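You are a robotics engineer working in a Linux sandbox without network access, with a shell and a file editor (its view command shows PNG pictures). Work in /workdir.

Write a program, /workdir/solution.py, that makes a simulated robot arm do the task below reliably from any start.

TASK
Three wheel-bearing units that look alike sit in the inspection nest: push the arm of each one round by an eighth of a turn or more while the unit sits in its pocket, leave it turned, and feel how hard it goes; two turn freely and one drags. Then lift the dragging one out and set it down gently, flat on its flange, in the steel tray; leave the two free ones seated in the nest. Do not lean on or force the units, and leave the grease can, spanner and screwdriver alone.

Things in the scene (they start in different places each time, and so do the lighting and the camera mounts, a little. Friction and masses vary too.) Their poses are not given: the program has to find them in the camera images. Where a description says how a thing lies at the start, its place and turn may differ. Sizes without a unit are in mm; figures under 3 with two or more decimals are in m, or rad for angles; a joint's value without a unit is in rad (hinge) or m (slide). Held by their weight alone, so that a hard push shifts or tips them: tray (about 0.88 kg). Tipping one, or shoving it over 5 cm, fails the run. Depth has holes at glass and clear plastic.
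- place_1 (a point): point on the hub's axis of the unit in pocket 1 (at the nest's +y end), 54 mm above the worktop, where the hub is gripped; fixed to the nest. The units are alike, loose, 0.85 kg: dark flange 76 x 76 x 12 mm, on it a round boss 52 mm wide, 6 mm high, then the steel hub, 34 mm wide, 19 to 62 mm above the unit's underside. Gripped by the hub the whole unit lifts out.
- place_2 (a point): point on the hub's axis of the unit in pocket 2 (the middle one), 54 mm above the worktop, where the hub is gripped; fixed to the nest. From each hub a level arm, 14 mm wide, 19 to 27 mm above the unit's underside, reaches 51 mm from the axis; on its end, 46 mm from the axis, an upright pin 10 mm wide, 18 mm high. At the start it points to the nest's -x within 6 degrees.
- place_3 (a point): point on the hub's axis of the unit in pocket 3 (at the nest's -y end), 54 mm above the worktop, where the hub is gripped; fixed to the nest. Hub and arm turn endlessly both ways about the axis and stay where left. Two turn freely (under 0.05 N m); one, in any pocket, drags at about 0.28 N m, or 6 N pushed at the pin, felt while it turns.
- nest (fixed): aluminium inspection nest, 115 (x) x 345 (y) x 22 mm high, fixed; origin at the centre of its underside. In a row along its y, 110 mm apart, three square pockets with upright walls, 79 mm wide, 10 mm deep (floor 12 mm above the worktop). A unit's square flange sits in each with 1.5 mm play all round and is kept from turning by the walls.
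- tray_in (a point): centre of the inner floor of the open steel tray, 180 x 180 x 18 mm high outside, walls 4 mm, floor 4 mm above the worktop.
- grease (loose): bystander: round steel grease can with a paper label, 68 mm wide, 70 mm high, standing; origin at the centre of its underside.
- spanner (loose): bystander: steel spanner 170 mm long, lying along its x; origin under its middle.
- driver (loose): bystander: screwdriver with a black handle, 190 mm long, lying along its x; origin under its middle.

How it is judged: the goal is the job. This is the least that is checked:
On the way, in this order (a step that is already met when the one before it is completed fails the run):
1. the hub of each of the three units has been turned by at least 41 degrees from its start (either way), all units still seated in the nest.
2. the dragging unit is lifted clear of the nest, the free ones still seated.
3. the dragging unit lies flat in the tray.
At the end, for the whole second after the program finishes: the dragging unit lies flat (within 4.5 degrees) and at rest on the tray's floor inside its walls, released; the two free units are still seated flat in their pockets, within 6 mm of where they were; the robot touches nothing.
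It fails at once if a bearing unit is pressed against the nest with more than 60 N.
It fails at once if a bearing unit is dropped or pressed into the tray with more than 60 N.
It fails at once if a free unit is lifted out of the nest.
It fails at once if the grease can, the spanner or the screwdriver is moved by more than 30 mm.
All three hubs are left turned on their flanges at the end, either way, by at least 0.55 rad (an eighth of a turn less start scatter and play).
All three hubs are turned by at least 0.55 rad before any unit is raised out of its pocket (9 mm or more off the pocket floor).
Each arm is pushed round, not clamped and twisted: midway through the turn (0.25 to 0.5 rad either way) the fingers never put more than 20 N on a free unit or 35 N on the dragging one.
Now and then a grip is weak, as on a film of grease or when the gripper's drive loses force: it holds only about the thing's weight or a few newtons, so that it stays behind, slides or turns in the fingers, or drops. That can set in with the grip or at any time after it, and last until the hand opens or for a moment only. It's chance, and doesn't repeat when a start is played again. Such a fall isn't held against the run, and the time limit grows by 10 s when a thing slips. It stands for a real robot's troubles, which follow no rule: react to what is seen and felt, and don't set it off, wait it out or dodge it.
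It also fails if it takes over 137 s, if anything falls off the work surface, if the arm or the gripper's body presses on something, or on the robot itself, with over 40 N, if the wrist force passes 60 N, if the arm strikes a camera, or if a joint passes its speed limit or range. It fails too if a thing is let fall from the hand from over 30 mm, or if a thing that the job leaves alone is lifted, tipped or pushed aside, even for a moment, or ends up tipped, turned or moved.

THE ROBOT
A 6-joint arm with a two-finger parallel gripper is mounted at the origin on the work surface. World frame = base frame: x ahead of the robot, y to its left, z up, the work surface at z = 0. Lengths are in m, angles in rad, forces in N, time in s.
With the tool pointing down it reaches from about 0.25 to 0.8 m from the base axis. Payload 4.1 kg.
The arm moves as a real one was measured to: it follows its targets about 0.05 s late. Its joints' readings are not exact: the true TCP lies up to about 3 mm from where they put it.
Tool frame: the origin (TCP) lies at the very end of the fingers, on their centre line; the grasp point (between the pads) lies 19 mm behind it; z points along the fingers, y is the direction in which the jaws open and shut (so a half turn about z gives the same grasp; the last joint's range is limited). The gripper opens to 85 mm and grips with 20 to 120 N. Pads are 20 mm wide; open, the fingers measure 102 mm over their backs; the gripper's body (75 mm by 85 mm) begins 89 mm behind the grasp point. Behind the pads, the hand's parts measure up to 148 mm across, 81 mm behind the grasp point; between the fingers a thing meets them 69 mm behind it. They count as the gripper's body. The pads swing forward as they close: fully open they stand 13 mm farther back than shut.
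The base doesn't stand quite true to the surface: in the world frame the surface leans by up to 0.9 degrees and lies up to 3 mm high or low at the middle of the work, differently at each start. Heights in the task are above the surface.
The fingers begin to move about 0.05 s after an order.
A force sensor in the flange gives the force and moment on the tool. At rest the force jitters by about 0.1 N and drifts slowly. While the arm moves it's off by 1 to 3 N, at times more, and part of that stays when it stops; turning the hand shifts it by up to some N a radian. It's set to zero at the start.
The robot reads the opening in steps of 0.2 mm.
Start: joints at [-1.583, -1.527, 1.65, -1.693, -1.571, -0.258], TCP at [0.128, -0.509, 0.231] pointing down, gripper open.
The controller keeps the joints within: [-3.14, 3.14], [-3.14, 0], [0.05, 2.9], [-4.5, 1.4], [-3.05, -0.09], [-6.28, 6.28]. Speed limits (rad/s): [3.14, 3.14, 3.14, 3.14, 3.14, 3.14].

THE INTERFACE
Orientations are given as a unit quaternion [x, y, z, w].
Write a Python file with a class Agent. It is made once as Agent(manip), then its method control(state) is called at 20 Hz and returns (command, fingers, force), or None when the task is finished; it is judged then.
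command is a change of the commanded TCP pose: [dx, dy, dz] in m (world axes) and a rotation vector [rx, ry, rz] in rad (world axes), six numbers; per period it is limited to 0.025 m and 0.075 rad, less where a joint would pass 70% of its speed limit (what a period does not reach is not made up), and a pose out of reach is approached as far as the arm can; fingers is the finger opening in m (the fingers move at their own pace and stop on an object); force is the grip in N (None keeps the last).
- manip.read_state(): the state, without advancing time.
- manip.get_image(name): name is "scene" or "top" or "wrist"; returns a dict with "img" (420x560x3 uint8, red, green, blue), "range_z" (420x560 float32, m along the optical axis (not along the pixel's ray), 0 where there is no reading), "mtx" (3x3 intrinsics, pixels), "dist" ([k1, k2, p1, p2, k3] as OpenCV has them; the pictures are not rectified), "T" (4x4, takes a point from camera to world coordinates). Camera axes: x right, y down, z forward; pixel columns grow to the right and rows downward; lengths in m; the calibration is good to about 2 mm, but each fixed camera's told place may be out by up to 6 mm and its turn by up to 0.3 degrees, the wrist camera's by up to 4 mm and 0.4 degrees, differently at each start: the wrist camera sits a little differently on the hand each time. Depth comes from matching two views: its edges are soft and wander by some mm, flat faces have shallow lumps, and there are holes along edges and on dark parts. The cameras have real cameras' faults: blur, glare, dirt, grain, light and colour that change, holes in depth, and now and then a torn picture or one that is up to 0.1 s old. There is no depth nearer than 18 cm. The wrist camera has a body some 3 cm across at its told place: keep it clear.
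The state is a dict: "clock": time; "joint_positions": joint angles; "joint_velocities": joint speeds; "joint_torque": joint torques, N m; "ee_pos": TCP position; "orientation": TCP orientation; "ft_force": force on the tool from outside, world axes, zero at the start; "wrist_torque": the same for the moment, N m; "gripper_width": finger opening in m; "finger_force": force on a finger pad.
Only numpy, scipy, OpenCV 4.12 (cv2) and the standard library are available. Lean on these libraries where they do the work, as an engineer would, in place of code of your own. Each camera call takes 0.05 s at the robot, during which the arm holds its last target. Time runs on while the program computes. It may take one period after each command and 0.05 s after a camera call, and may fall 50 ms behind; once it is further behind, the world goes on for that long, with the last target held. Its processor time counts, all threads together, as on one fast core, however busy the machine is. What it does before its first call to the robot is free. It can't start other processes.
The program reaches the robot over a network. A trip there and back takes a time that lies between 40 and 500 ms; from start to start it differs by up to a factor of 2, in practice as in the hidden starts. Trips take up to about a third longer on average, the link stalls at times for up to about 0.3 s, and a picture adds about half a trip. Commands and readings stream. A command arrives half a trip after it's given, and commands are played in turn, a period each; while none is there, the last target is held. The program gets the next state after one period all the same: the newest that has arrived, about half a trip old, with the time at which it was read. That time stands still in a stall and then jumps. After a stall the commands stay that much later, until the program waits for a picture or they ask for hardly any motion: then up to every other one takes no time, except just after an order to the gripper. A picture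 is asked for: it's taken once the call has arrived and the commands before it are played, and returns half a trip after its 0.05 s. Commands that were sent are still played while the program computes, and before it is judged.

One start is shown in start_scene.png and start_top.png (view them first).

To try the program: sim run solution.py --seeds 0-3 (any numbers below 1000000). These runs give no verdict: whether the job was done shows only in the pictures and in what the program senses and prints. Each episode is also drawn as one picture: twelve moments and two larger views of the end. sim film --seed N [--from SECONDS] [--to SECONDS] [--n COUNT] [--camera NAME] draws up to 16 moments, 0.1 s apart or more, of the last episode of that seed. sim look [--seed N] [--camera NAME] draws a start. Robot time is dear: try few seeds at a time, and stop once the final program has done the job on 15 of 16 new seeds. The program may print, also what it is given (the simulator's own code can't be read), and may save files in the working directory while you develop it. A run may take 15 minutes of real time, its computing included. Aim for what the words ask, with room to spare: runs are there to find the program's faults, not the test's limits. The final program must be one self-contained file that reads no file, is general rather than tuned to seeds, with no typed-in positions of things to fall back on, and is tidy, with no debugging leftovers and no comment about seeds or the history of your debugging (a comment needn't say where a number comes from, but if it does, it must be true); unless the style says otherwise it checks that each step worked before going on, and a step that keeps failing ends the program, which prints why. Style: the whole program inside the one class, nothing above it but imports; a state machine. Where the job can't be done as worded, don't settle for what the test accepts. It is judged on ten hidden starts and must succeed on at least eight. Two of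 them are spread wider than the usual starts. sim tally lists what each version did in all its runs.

View /workdir/start_scene.png

View /workdir/start_top.png

```bash
cd /workdir; ls -la; sim --help; sim run --help; sim look --help; sim film --help; nproc; python3 -V
```

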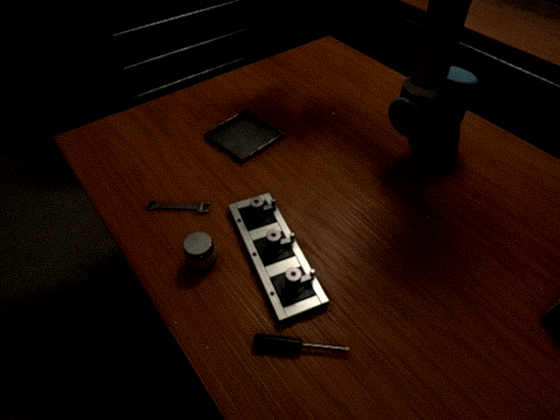

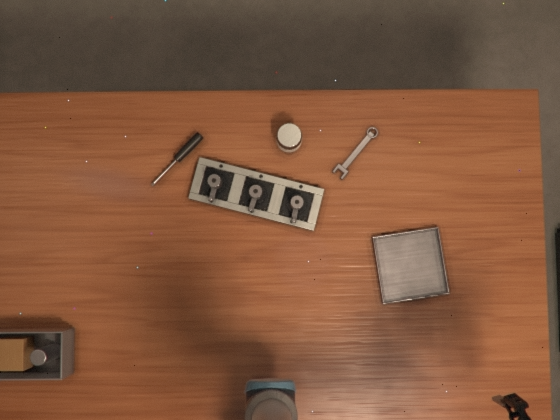

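```text
total 564
drwxr-xr-x  3 agent agent   4096 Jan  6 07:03 .
drwxr-xr-x 23 root  root    4096 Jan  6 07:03 ..
drwxr-xr-x  2 agent agent   4096 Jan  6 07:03 pics
-rw-r--r--  1 agent agent 273674 Jan  1  1970 start_scene.png
-rw-r--r--  1 agent agent 290033 Jan  1  1970 start_top.png
usage: sim [-h] {run,look,film,tally} ...

positional arguments:
  {run,look,film,tally}

options:
  -h, --help            show this help message and exit
usage: sim run [-h] [--seeds SEEDS] [--film] program

positional arguments:
  program

options:
  -h, --help     show this help message and exit
  --seeds SEEDS
  --film
usage: sim look [-h] [--seed SEED] [--camera CAMERA]

options:
  -h, --help       show this help message and exit
  --seed SEED
  --camera CAMERA
usage: sim film [-h] [--seed SEED] [--from START] [--to STOP] [--n N]
                [--camera CAMERA]

options:
  -h, --help       show this help message and exit
  --seed SEED
  --from START
  --to STOP
  --n N
  --camera CAMERA
4
Python 3.13.15
```

```bash
cd /workdir; mkdir -p d; cat > grab.py <<'E'
import numpy as np, pickle, time, os
class Agent:
    def __init__(s,m):
        s.m=m; s.k=0
    def control(s,st):
        out={'st':st}
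        for n in ('top','scene','wrist'):
            out[n]=s.m.get_image(n); print(n,s.m.read_state()['clock'])
        i=len(os.listdir('d'))
        pickle.dump(out,open(f'd/g{i}.pkl','wb'))
        print(i,st)
        for n in ('top','scene','wrist'):
            print(n,out[n]['T'].round(3),out[n]['mtx'].round(1),out[n]['dist'], list(out[n]))
        return None
E
sim run grab.py --seeds 0-5; ls d pics; sim tally; python3 -c "import matplotlib" 
```

```text
seed 0: ran (3.34 s)
  peaks (forces smoothed over 0.04 s; joint_speed as a share of its limit): {'wrist_N': 0.04, 'joint_speed': 0.0}
  printed:
    top 0.4833
    scene 1.15
    wrist 1.775
    1 {'clock': 0.0, 'joint_positions': array([-1.583124, -1.52712 ,  1.649652, -1.693188, -1.5708  , -0.258168]), 'joint_velocities': array([ 0.00163672, -0.00101712, -0.003659  , -0.0013227 , -0.00330287,
            0.00010728]), 'joint_torque': array([-1.17445067e-01, -2.46748476e+01, -2.30065498e+01, -2.53981416e+00,
            9.66358408e-04,  1.61988508e-03]), 'ee_pos': array([ 0.12773163, -0.50918745,  0.23114223]), 'orientation': array([ 7.88470502e-01, -6.15072567e-01, -4.39322529e-05, -5.47378534e-05]), 'ft_force': array([0., 0., 0.]), 'wrist_torque': array([-4.32450013e-05, -6.08470984e-04,  3.68070426e-04]), 'finger_force': 0.0, 'gripper_width': 0.085329}
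    top [[-0.007 -0.996  0.09   0.475]
     [-1.     0.008  0.006 -0.059]
     [-0.007 -0.09  -0.996  1.422]
     [ 0.     0.     0.     1.   ]] [[532.7   0.  286. ]
     [  0.  532.7 224. ]
     [  0.    0.    1. ]] [-0.0193  0.      0.      0.      0.    ] ['img', 'range_z', 'mtx', 'dist', 'T']
    scene [[-0.772  0.488 -0.408  0.975]
     [ 0.636  0.605 -0.478  0.423]
     [ 0.014 -0.629 -0.777  0.802]
     [ 0.     0.     0.     1.   ]] [[376.1   0.  280.4]
     [  0.  375.9 209.8]
     [  0.    0.    1. ]] [-0.028   0.0185  0.      0.      0.    ] ['img', 'range_z', 'mtx', 'dist', 'T']
    wrist [[-0.97  -0.236 -0.058  0.16 ]
     [-0.243  0.941  0.235 -0.575]
     [-0.001  0.242 -0.97   0.419]
     [ 0.     0.     0.     1.   ]] [[378.3   0.  280.4]
     [  0.  378.2 209.8]
     [  0.    0.    1. ]] [-0.028   0.0185  0.      0.      0.    ] ['img', 'range_z', 'mtx', 'dist', 'T']
seed 1: ran (3.09 s)
  peaks (forces smoothed over 0.04 s; joint_speed as a share of its limit): {'wrist_N': 0.03, 'joint_speed': 0.0}
  printed:
    top 0.4
    scene 0.8917
    wrist 1.6083
    3 {'clock': 0.0, 'joint_positions': array([-1.5831  , -1.527084,  1.649604, -1.693224, -1.570788, -0.258084]), 'joint_velocities': array([-0.00059363,  0.00069545, -0.00376016,  0.00042095,  0.00319259,
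            0.00308546]), 'joint_torque': array([ 3.38516130e-01, -2.50590818e+01, -2.29639978e+01, -2.52336339e+00,
            2.59794702e-02,  3.79916934e-03]), 'ee_pos': array([ 0.12774718, -0.50921509,  0.23115102]), 'orientation': array([ 7.88452051e-01, -6.15096222e-01, -2.46310706e-05, -3.92645323e-05]), 'ft_force': array([0., 0., 0.]), 'wrist_torque': array([0.00705252, 0.00470141, 0.00265747]), 'finger_force': 0.0, 'gripper_width': 0.085329}
    top [[-2.000e-02 -9.960e-01  8.600e-02  4.750e-01]
     [-1.000e+00  2.000e-02  1.000e-03 -3.500e-02]
     [-2.000e-03 -8.600e-02 -9.960e-01  1.442e+00]
     [ 0.000e+00  0.000e+00  0.000e+00  1.000e+00]] [[532.7   0.  286. ]
     [  0.  532.7 224. ]
     [  0.    0.    1. ]] [-0.0193  0.      0.      0.      0.    ] ['img', 'range_z', 'mtx', 'dist', 'T']
    scene [[-0.747  0.502 -0.435  0.987]
     [ 0.665  0.578 -0.473  0.409]
     [ 0.014 -0.643 -0.766  0.752]
     [ 0.     0.     0.     1.   ]] [[376.1   0.  280.4]
     [  0.  375.9 209.8]
     [  0.    0.    1. ]] [-0.028   0.0185  0.      0.      0.    ] ['img', 'range_z', 'mtx', 'dist', 'T']
    wrist [[-0.97  -0.236 -0.058  0.16 ]
     [-0.243  0.941  0.235 -0.575]
     [-0.001  0.242 -0.97   0.419]
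     [ 0.     0.     0.     1.   ]] [[378.3   0.  280.4]
     [  0.  378.2 209.8]
     [  0.    0.    1. ]] [-0.028   0.0185  0.      0.      0.    ] ['img', 'range_z', 'mtx', 'dist', 'T']
seed 2: ran (3.34 s)
  peaks (forces smoothed over 0.04 s; joint_speed as a share of its limit): {'wrist_N': 0.03, 'joint_speed': 0.0}
  printed:
    top 0.4333
    scene 1.15
    wrist 1.8167
    2 {'clock': 0.0, 'joint_positions': array([-1.583052, -1.527084,  1.649628, -1.693188, -1.570824, -0.25806 ]), 'joint_velocities': array([-0.00118983, -0.00156201,  0.00177686,  0.00167079,  0.00206338,
           -0.00273193]), 'joint_torque': array([-2.21658456e-01, -2.45983505e+01, -2.30139987e+01, -2.54299461e+00,
           -3.34187930e-03, -2.94156297e-03]), 'ee_pos': array([ 0.12776076, -0.50918916,  0.23113569]), 'orientation': array([ 7.88459431e-01, -6.15086758e-01, -5.71207053e-05, -5.22449968e-05]), 'ft_force': array([0., 0., 0.]), 'wrist_torque': array([-0.00010826,  0.00102458,  0.00077263]), 'finger_force': 0.0, 'gripper_width': 0.085329}
    top [[ 0.015 -0.995  0.098  0.465]
     [-1.    -0.016 -0.01  -0.035]
     [ 0.012 -0.098 -0.995  1.445]
     [ 0.     0.     0.     1.   ]] [[532.7   0.  286. ]
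     [  0.  532.7 224. ]
     [  0.    0.    1. ]] [-0.0193  0.      0.      0.      0.    ] ['img', 'range_z', 'mtx', 'dist', 'T']
    scene [[-0.764  0.501 -0.407  0.992]
     [ 0.646  0.582 -0.495  0.428]
     [-0.011 -0.641 -0.768  0.787]
     [ 0.     0.     0.     1.   ]] [[376.1   0.  280.4]
     [  0.  375.9 209.8]
     [  0.    0.    1. ]] [-0.028   0.0185  0.      0.      0.    ] ['img', 'range_z', 'mtx', 'dist', 'T']
    wrist [[-0.97  -0.236 -0.058  0.16 ]
     [-0.243  0.941  0.235 -0.575]
     [-0.001  0.242 -0.97   0.419]
     [ 0.     0.     0.     1.   ]] [[378.3   0.  280.4]
     [  0.  378.2 209.8]
     [  0.    0.    1. ]] [-0.028   0.0185  0.      0.      0.    ] ['img', 'range_z', 'mtx', 'dist', 'T']
seed 3: ran (2.75 s)
  peaks (forces smoothed over 0.04 s; joint_speed as a share of its limit): {'wrist_N': 0.03, 'joint_speed': 0.0}
  printed:
    top 0.35
    scene 0.775
    wrist 1.3167
    0 {'clock': 0.0, 'joint_positions': array([-1.583076, -1.527084,  1.649592, -1.6932  , -1.57074 , -0.258096]), 'joint_velocities': array([-0.00216084,  0.00187563,  0.00014632,  0.00164611, -0.00124861,
           -0.00181475]), 'joint_torque': array([-4.38129549e-01, -2.48468474e+01, -2.29874868e+01, -2.52777884e+00,
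           -2.23943373e-02, -5.36855052e-04]), 'ee_pos': array([ 0.12777425, -0.50920908,  0.23115449]), 'orientation': array([ 7.88463121e-01, -6.15082030e-01, -9.16047335e-06, -5.85686154e-05]), 'ft_force': array([0., 0., 0.]), 'wrist_torque': array([-0.00555206,  0.00086961,  0.00423248]), 'finger_force': 0.0, 'gripper_width': 0.085329}
    top [[ 0.024 -0.996  0.084  0.461]
     [-1.    -0.023  0.012 -0.043]
     [-0.01  -0.085 -0.996  1.443]
     [ 0.     0.     0.     1.   ]] [[532.7   0.  286. ]
     [  0.  532.7 224. ]
     [  0.    0.    1. ]] [-0.0193  0.      0.      0.      0.    ] ['img', 'range_z', 'mtx', 'dist', 'T']
    scene [[-0.761  0.511 -0.401  0.981]
     [ 0.649  0.585 -0.487  0.417]
     [-0.014 -0.63  -0.776  0.788]
     [ 0.     0.     0.     1.   ]] [[376.1   0.  280.4]
     [  0.  375.9 209.8]
     [  0.    0.    1. ]] [-0.028   0.0185  0.      0.      0.    ] ['img', 'range_z', 'mtx', 'dist', 'T']
    wrist [[-0.97  -0.236 -0.058  0.16 ]
     [-0.243  0.941  0.235 -0.575]
     [-0.001  0.242 -0.97   0.419]
     [ 0.     0.     0.     1.   ]] [[378.3   0.  280.4]
     [  0.  378.2 209.8]
     [  0.    0.    1. ]] [-0.028   0.0185  0.      0.      0.    ] ['img', 'range_z', 'mtx', 'dist', 'T']
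seed 4: ran (2.55 s)
  peaks (forces smoothed over 0.04 s; joint_speed as a share of its limit): {'wrist_N': 0.02, 'joint_speed': 0.0}
  printed:
    top 0.3167
    scene 0.75
    wrist 1.1333
    4 {'clock': 0.0, 'joint_positions': array([-1.583088, -1.527084,  1.649616, -1.693164, -1.570788, -0.258108]), 'joint_velocities': array([-0.00026616,  0.00108311, -0.00084641, -0.00201768, -0.00175096,
            0.00060053]), 'joint_torque': array([ 2.75051034e-01, -2.51401544e+01, -2.29599444e+01, -2.51915667e+00,
            1.20519421e-02, -2.18911332e-03]), 'ee_pos': array([ 0.12775357, -0.50919077,  0.23113916]), 'orientation': array([ 7.88463120e-01, -6.15082028e-01, -4.64232290e-05, -6.79193754e-05]), 'ft_force': array([0., 0., 0.]), 'wrist_torque': array([ 0.00098489, -0.00184208,  0.00862001]), 'finger_force': 0.0, 'gripper_width': 0.085329}
    top [[ 0.012 -0.996  0.092  0.471]
     [-1.    -0.011  0.011 -0.046]
     [-0.01  -0.093 -0.996  1.448]
     [ 0.     0.     0.     1.   ]] [[532.7   0.  286. ]
     [  0.  532.7 224. ]
     [  0.    0.    1. ]] [-0.0193  0.      0.      0.      0.    ] ['img', 'range_z', 'mtx', 'dist', 'T']
    scene [[-0.742  0.503 -0.443  0.998]
     [ 0.67   0.557 -0.49   0.448]
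     [ 0.    -0.661 -0.751  0.78 ]
     [ 0.     0.     0.     1.   ]] [[376.1   0.  280.4]
     [  0.  375.9 209.8]
     [  0.    0.    1. ]] [-0.028   0.0185  0.      0.      0.    ] ['img', 'range_z', 'mtx', 'dist', 'T']
    wrist [[-0.97  -0.236 -0.058  0.16 ]
     [-0.243  0.941  0.235 -0.575]
     [-0.001  0.242 -0.97   0.419]
     [ 0.     0.     0.     1.   ]] [[378.3   0.  280.4]
     [  0.  378.2 209.8]
     [  0.    0.    1. ]] [-0.028   0.0185  0.      0.      0.    ] ['img', 'range_z', 'mtx', 'dist', 'T']
seed 5: ran (3.28 s)
  peaks (forces smoothed over 0.04 s; joint_speed as a share of its limit): {'wrist_N': 0.03, 'joint_speed': 0.0}
  printed:
    top 0.525
    scene 1.1583
    wrist 1.775
    5 {'clock': 0.0, 'joint_positions': array([-1.583076, -1.52712 ,  1.649604, -1.693248, -1.570776, -0.258144]), 'joint_velocities': array([ 7.45322900e-04,  3.59955273e-03, -1.93641372e-03, -3.08339240e-03,
            7.58871850e-04, -3.44801001e-05]), 'joint_torque': array([-1.89068091e-01, -2.45079369e+01, -2.30284108e+01, -2.54366515e+00,
           -3.12447566e-03,  1.86118577e-03]), 'ee_pos': array([ 0.12776304, -0.50921702,  0.2311717 ]), 'orientation': array([ 7.88477885e-01, -6.15063107e-01, -1.69449592e-06, -1.90178534e-05]), 'ft_force': array([0., 0., 0.]), 'wrist_torque': array([-0.00829582, -0.00291773, -0.00070775]), 'finger_force': 0.0, 'gripper_width': 0.085329}
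    top [[-1.600e-02 -9.960e-01  8.600e-02  4.680e-01]
     [-1.000e+00  1.600e-02 -3.000e-03 -4.300e-02]
     [ 1.000e-03 -8.600e-02 -9.960e-01  1.431e+00]
     [ 0.000e+00  0.000e+00  0.000e+00  1.000e+00]] [[532.7   0.  286. ]
     [  0.  532.7 224. ]
     [  0.    0.    1. ]] [-0.0193  0.      0.      0.      0.    ] ['img', 'range_z', 'mtx', 'dist', 'T']
    scene [[-0.79   0.463 -0.402  0.981]
     [ 0.613  0.621 -0.488  0.408]
     [ 0.024 -0.632 -0.775  0.786]
     [ 0.     0.     0.     1.   ]] [[376.1   0.  280.4]
     [  0.  375.9 209.8]
     [  0.    0.    1. ]] [-0.028   0.0185  0.      0.      0.    ] ['img', 'range_z', 'mtx', 'dist', 'T']
    wrist [[-0.97  -0.236 -0.058  0.16 ]
     [-0.243  0.941  0.235 -0.575]
     [-0.001  0.242 -0.97   0.419]
     [ 0.     0.     0.     1.   ]] [[378.3   0.  280.4]
     [  0.  378.2 209.8]
     [  0.    0.    1. ]] [-0.028   0.0185  0.      0.      0.    ] ['img', 'range_z', 'mtx', 'dist', 'T']
6 run
d:
g0.pkl
g1.pkl
g2.pkl
g3.pkl
g4.pkl
g5.pkl

pics:
version 1, grab.py: 6 runs, on seeds 0-5; peak wrist force 0 N, highest fall 0 mm, largest shift of a thing to be left alone 0 mm
The program as it stands hasn't run.
Traceback (most recent call last):
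  File "<string>", line 1, in <module>
    import matplotlib
ModuleNotFoundError: No module named 'matplotlib'
```

```bash
cd /workdir; cat > v.py <<'E'
import numpy as np, pickle, cv2
def cloud(f):
    h,w=f['range_z'].shape
    uv=np.stack(np.meshgrid(np.arange(w),np.arange(h)),-1).reshape(-1,1,2).astype(np.float32)
    r=cv2.undistortPoints(uv,f['mtx'],np.array(f['dist'])).reshape(h,w,2)
    p=np.dstack([r,np.ones((h,w))])*f['range_z'][...,None]
    return p@f['T'][:3,:3].T+f['T'][:3,3]
def hm(f,lo=-.01,hi=.08):
    z=cloud(f)[...,2]
    c=cv2.applyColorMap(np.clip((z-lo)/(hi-lo)*255,0,255).astype(np.uint8),cv2.COLORMAP_TURBO)
    c[f['range_z']==0]=0
    return c
E
python3 -c "
from v import *
rows=[]
for i in range(6):
    g=pickle.load(open(f'd/g{i}.pkl','rb'))
    rows.append(np.hstack([g['top']['img'][...,::-1],hm(g['top']),hm(g['scene'])]))
cv2.imwrite('a.png',np.vstack(rows[:3]));cv2.imwrite('b.png',np.vstack(rows[3:]))
cv2.imwrite('c.png',np.hstack([g['wrist']['img'][...,::-1],hm(g['wrist'])]))
"
```

View /workdir/a.png

View /workdir/b.png

View /workdir/c.png

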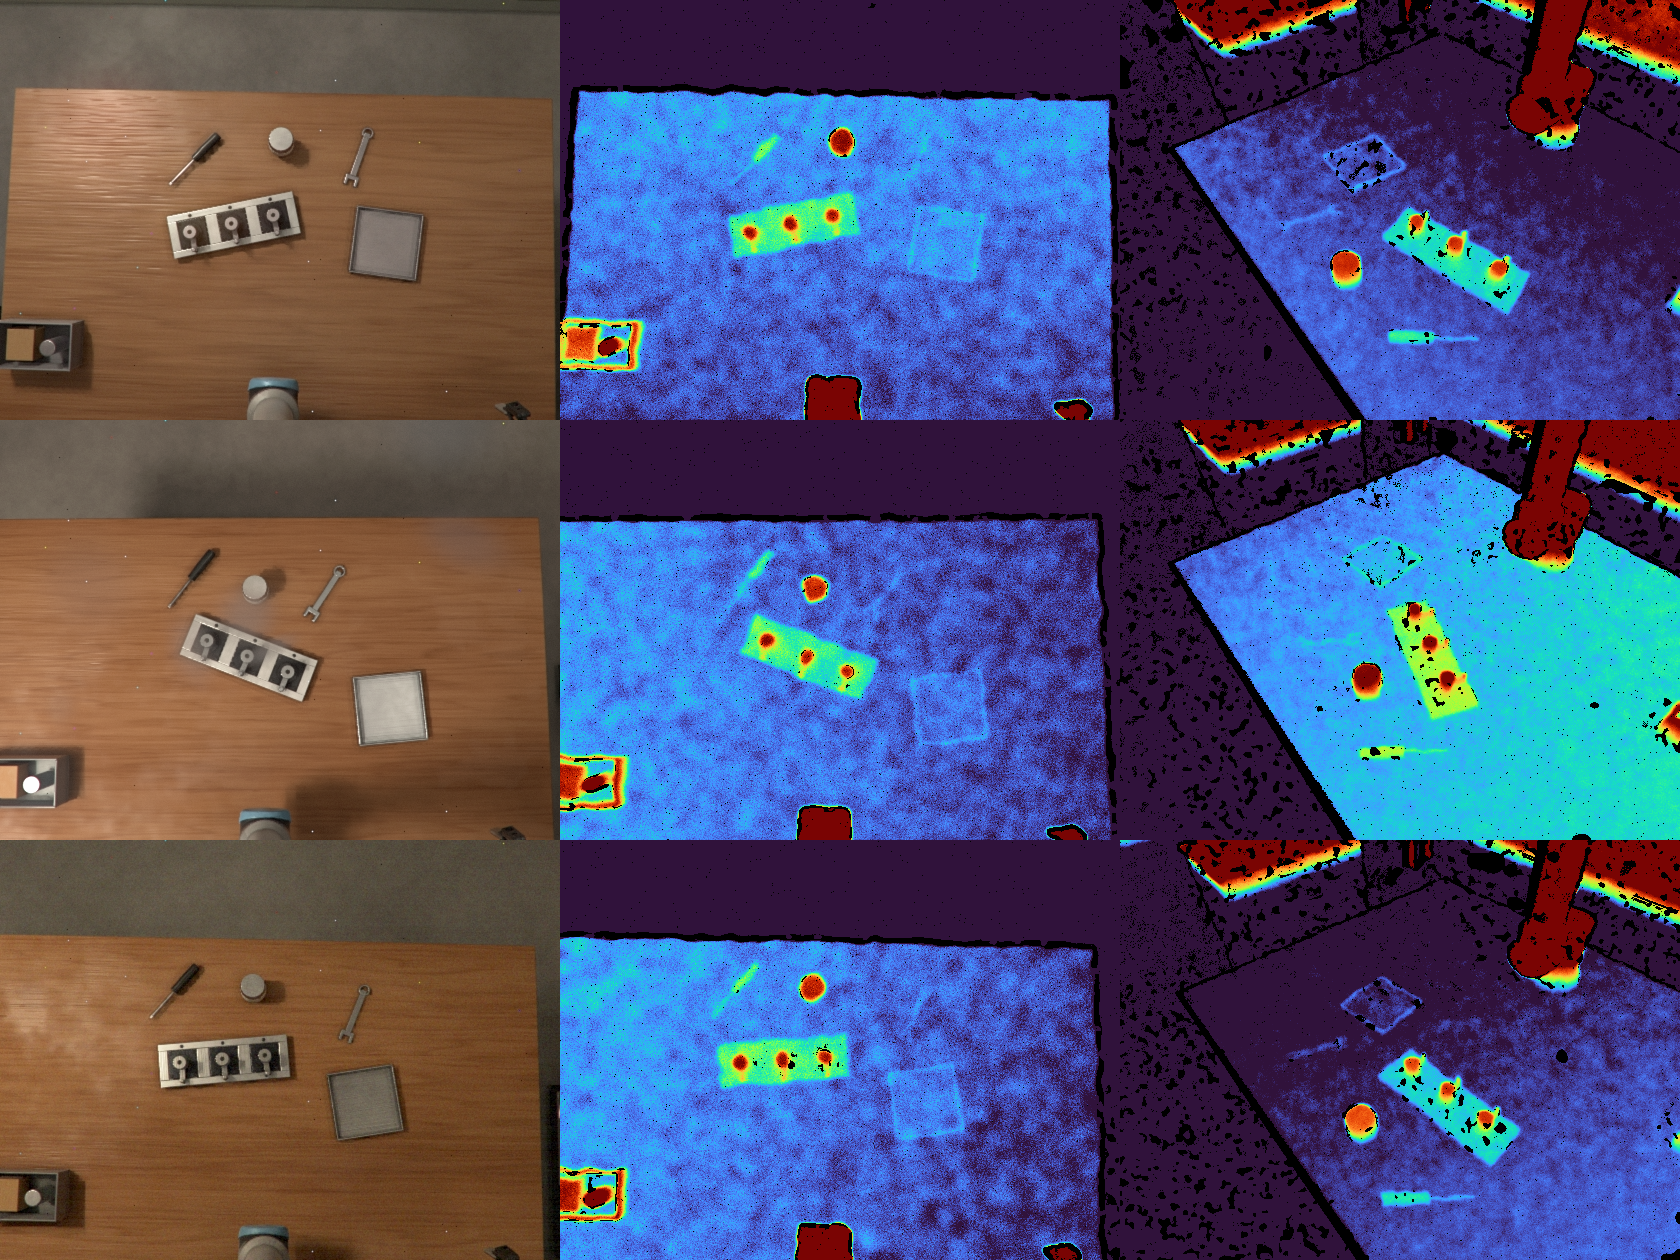

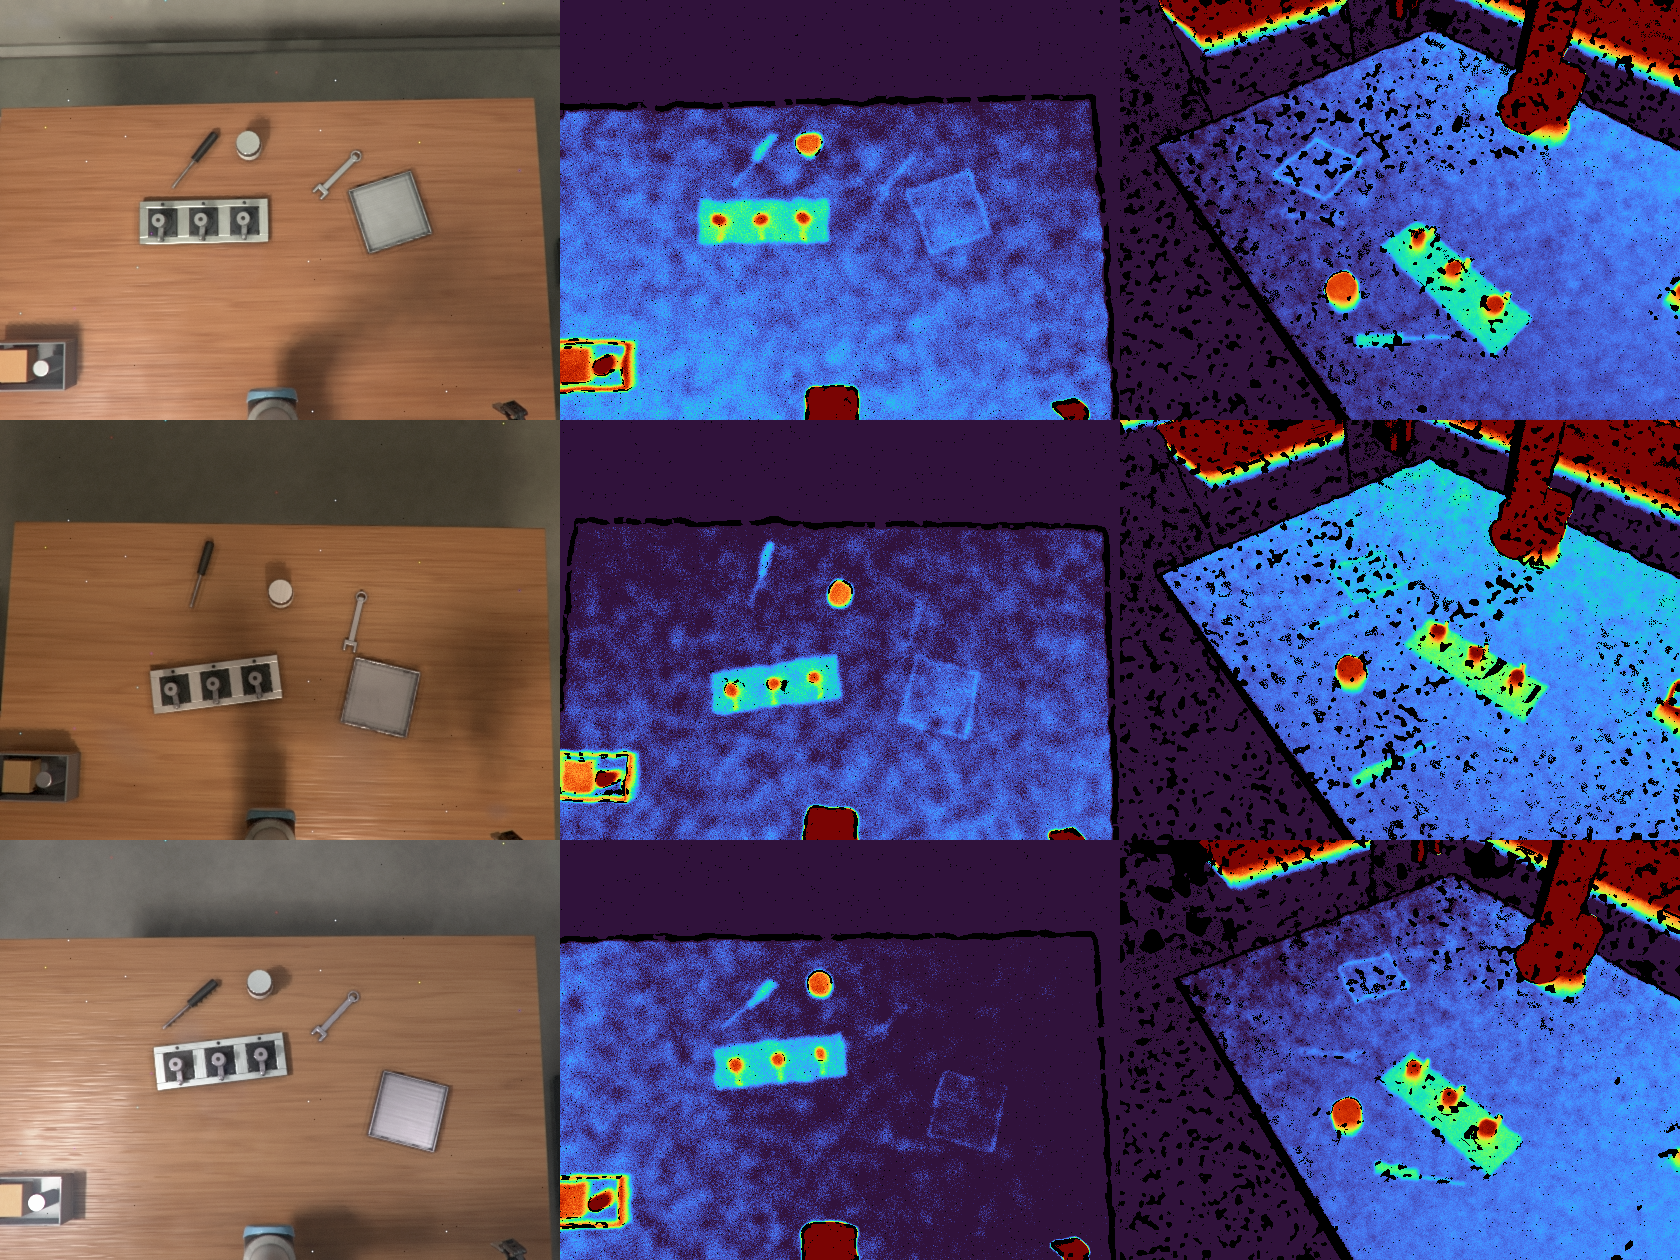

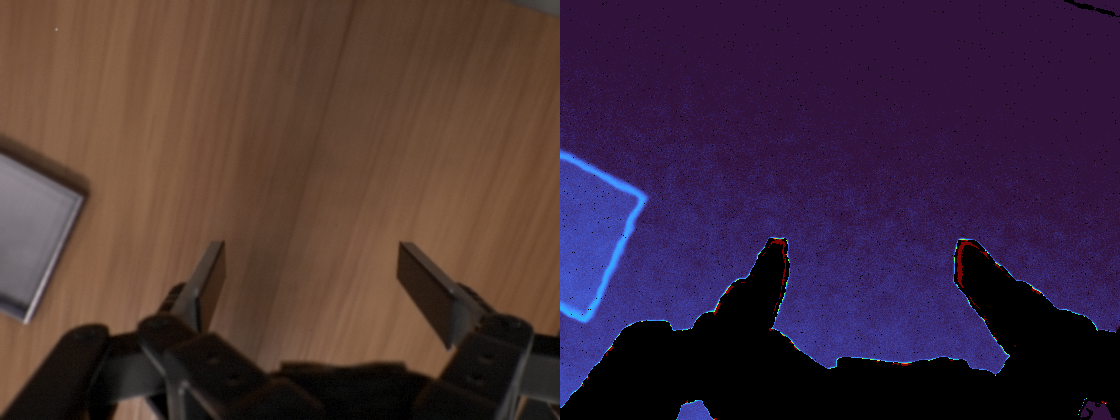

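```bash
cd /workdir; cat > base.py <<'E'
import numpy as np, cv2, pickle, os, time
from scipy.spatial.transform import Rotation
from scipy import ndimage
class Base:
    DT=.05
    def __init__(s,m):
        s.m=m; s.run=None; s.opening=.085; s.grip=20.; s.log=[]; s.tag=''
    def control(s,st):
        s.st=st
        if s.run is None:
            s.pos=np.array(st['ee_pos']); s.rot=Rotation.from_quat(st['orientation']); s.run=s.main()
        s.log.append(dict(st,cmd=s.pos.copy(),tag=s.tag))
        c=next(s.run,None)
        return None if c is None else (c,s.opening,s.grip)
    def step(s,p,r=None):
        r=s.rot if r is None else r
        c=np.r_[p-s.pos,(r*s.rot.inv()).as_rotvec()]; s.pos=np.array(p); s.rot=r
        return c
    def hold(s,t):
        for _ in range(round(t/s.DT)): yield np.zeros(6)
    def move(s,p,r=None,v=.25,w=1.0):
        r=s.rot if r is None else r
        p0,r0=s.pos,s.rot; d=np.array(p)-p0; rv=(r*r0.inv()).as_rotvec()
        T=max(1.5*np.linalg.norm(d)/v,1.5*np.linalg.norm(rv)/w,np.sqrt(6*np.linalg.norm(d)/.8),.2)
        n=int(np.ceil(T/s.DT))
        for k in range(1,n+1):
            u=k/n;u=u*u*(3-2*u)
            yield s.step(p0+u*d,Rotation.from_rotvec(u*rv)*r0)
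    @staticmethod
    def down(y): return Rotation.from_euler('xz',[np.pi,y])
    @staticmethod
    def cloud(f):
        h,w=f['range_z'].shape
        uv=np.stack(np.meshgrid(np.arange(w),np.arange(h)),-1).reshape(-1,1,2).astype(np.float32)
        r=cv2.undistortPoints(uv,f['mtx'],np.array(f['dist'])).reshape(h,w,2)
        p=np.dstack([r,np.ones((h,w))])*f['range_z'][...,None]
        return (p@f['T'][:3,:3].T+f['T'][:3,3])[f['range_z']>0]
    @staticmethod
    def plane(P):
        P=P[::7]; P=P[np.abs(P[:,2])<.04]
        A=np.c_[P[:,:2],np.ones(len(P))]; c=np.array([0,0,np.median(P[:,2])])
        for tol in (.015,.008,.005,.004):
            k=np.abs(P[:,2]-A@c)<tol; c=np.linalg.lstsq(A[k],P[k,2],rcond=None)[0]
        return c
    def coarse(s,f):
        P=s.cloud(f); c=s.plane(P); h=P[:,2]-P[:,:2]@c[:2]-c[2]
        g=.004; o=np.array([.1,-.7]); sh=(225,350)
        ij=np.round((P[:,:2]-o)/g).astype(int); k=(ij>=0).all(1)&(ij<sh).all(1)
        idx=np.ravel_multi_index(ij[k].T,sh)
        S=np.bincount(idx,np.clip(h[k],-.01,.1),sh[0]*sh[1]).reshape(sh); N=np.bincount(idx,None,sh[0]*sh[1]).reshape(sh)*1.
        H=(cv2.GaussianBlur(S,(0,0),.8)/(cv2.GaussianBlur(N,(0,0),.8)+1e-6)).astype(np.float32)
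        X,Y=np.mgrid[-50:51,-50:51]*g; best=[]
        for a in np.radians(np.arange(-90,90,3)):
            x=X*np.cos(a)+Y*np.sin(a); y=-X*np.sin(a)+Y*np.cos(a)
            t=.022*((abs(x)<.0575)&(abs(y)<.1725))
            for yy in(-.11,0,.11): t[np.hypot(x,y-yy)<.017]=.07
            r=cv2.matchTemplate(cv2.copyMakeBorder(H,50,50,50,50,0),t.astype(np.float32),cv2.TM_CCOEFF_NORMED)
            i=np.unravel_index(r.argmax(),r.shape); best.append((r[i],a,o+np.array(i)*g))
        return max(best,key=lambda b:b[0])
E
cat > g2.py <<'E'
exec(open('/workdir/base.py').read())
class Agent(Base):
    def main(s):
        out={}
        out['top']=f=s.m.get_image('top'); sc,a,c=s.coarse(f); print(sc,a,c)
        ex=np.array([np.cos(a),np.sin(a)])
        yield from s.move(np.r_[c-.04*ex,.14],s.down(a),v=.3)
        yield from s.hold(.6); out['A']=s.m.get_image('wrist'); out['A2']=s.m.get_image('wrist'); print(s.st['clock'],s.st['ee_pos']-s.pos,s.st['joint_positions'])
        yield from s.move(np.r_[c+.04*ex,.14],s.down(a+3.14),w=1.4)
        yield from s.hold(.6); out['B']=s.m.get_image('wrist'); print(s.st['clock'],s.st['ee_pos']-s.pos,s.st['joint_positions'],s.st['ft_force'])
        s.opening=0
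        yield from s.move(np.r_[c-.04*ex,.14],s.down(a),w=1.4)
        yield from s.hold(.6); out['C']=s.m.get_image('wrist'); print(s.st['clock'],s.st['ee_pos']-s.pos,s.st['joint_positions'],s.st['ft_force'])
        out['log']=s.log; out['nest']=(a,c)
        pickle.dump(out,open(f'/workdir/d/w{c[0]:.3f}_{c[1]:.3f}.pkl','wb'))
E
python3 -c "
from base import *
for i in range(6):
    t=time.time();print(Base(None).coarse(pickle.load(open(f'd/g{i}.pkl','rb'))['top']),time.time()-t)
" && sim run g2.py --seeds 0-2; python3 -c "
from v import *
import glob
rows=[]
for n in sorted(glob.glob('d/w*')):
    g=pickle.load(open(n,'rb'))
    rows.append(np.hstack([g['A']['img'][...,::-1],hm(g['A']),g['B']['img'][...,::-1],g['C']['img'][...,::-1]]))
cv2.imwrite('a.png',np.vstack(rows))"
```

View /workdir/a.png

```text
(np.float32(0.8924549), np.float64(0.20943951023931956), array([0.572, 0.12 ])) 0.19997096061706543
(np.float32(0.7634073), np.float64(-0.3665191429188092), array([0.568, 0.052])) 0.16922831535339355
(np.float32(0.8088772), np.float64(0.10471975511965978), array([0.608, 0.12 ])) 0.17036175727844238
(np.float32(0.8512311), np.float64(0.0), array([0.612, 0.188])) 0.16912245750427246
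(np.float32(0.9353089), np.float64(0.15707963267948966), array([0.496, 0.16 ])) 0.1676197052001953
(np.float32(0.8213275), np.float64(0.10471975511965978), array([0.6  , 0.132])) 0.16983246803283691
seed 0: ran (17.09 s, 0.14 s of it while the program computed)
  peaks (forces smoothed over 0.04 s; joint_speed as a share of its limit): {'wrist_N': 4.3, 'joint_speed': 0.44}
  printed:
    0.7634073 -0.3665191429188092 [0.568 0.052]
    4.775 [ 2.31812329e-05  2.33845468e-05 -5.27737450e-05] [-0.128832 -1.45212   1.807872 -1.926492 -1.570836  0.237648]
    10.2083 [ 1.30325559e-05 -6.10526973e-05 -5.53701371e-06] [-0.160728 -1.286592  1.604208 -1.888332 -1.5708   -2.934084] [  2.98036207 -10.3106108   -0.05246597]
    14.9 [-2.59277773e-05  5.89115347e-06 -3.41068075e-05] [-0.128892 -1.452252  1.807968 -1.926444 -1.570812  0.237612] [-5.55696497 -1.7750865  -0.08824628]
seed 1: ran (17.28 s, 0.15 s of it while the program computed)
  peaks (forces smoothed over 0.04 s; joint_speed as a share of its limit): {'wrist_N': 0.47, 'joint_speed': 0.44}
  printed:
    0.8512311 0.0 [0.612 0.188]
    5.35 [-9.94105156e-06  2.47338495e-05 -2.16829577e-05] [ 0.093168 -1.296732  1.617588 -1.891596 -1.570812  0.093084]
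    10.5667 [8.89134361e-06 1.56724795e-05 5.07121819e-06] [ 0.081948 -1.119468  1.369296 -1.820664 -1.570752 -3.058068] [-6.50669129  1.93820173  0.01064512]
    15.1333 [-3.70450384e-06  3.64718999e-05  1.14733240e-05] [ 0.093168 -1.296792  1.6176   -1.891632 -1.570776  0.093072] [1.68159314 5.10014328 0.15622759]
seed 2: ran (17.41 s, 0.14 s of it while the program computed)
  peaks (forces smoothed over 0.04 s; joint_speed as a share of its limit): {'wrist_N': 3.19, 'joint_speed': 0.43}
  printed:
    0.8088772 0.10471975511965978 [0.608 0.12 ]
    5.0583 [-2.52409280e-05  4.56927535e-05 -5.36089296e-05] [-0.032052 -1.347696  1.683    -1.906056 -1.570752 -0.136848]
    10.5083 [-1.14554126e-05  1.84773415e-05  1.26937571e-05] [-0.015156 -1.164156  1.434792 -1.841376 -1.570788 -3.259776] [-2.37584603e+00 -7.88928287e-01  1.51259065e-03]
    15.175 [ 5.88259838e-06 -1.62716771e-05  2.28367384e-05] [-0.03216  -1.34778   1.682928 -1.906008 -1.570752 -0.137916] [-0.79218319  2.3295859  -0.21016112]
seed 0 drawn, picture: /workdir/pics/film_9_0.png
seed 1 drawn, picture: /workdir/pics/film_9_1.png
seed 2 drawn, picture: /workdir/pics/film_9_2.png
3 run
```

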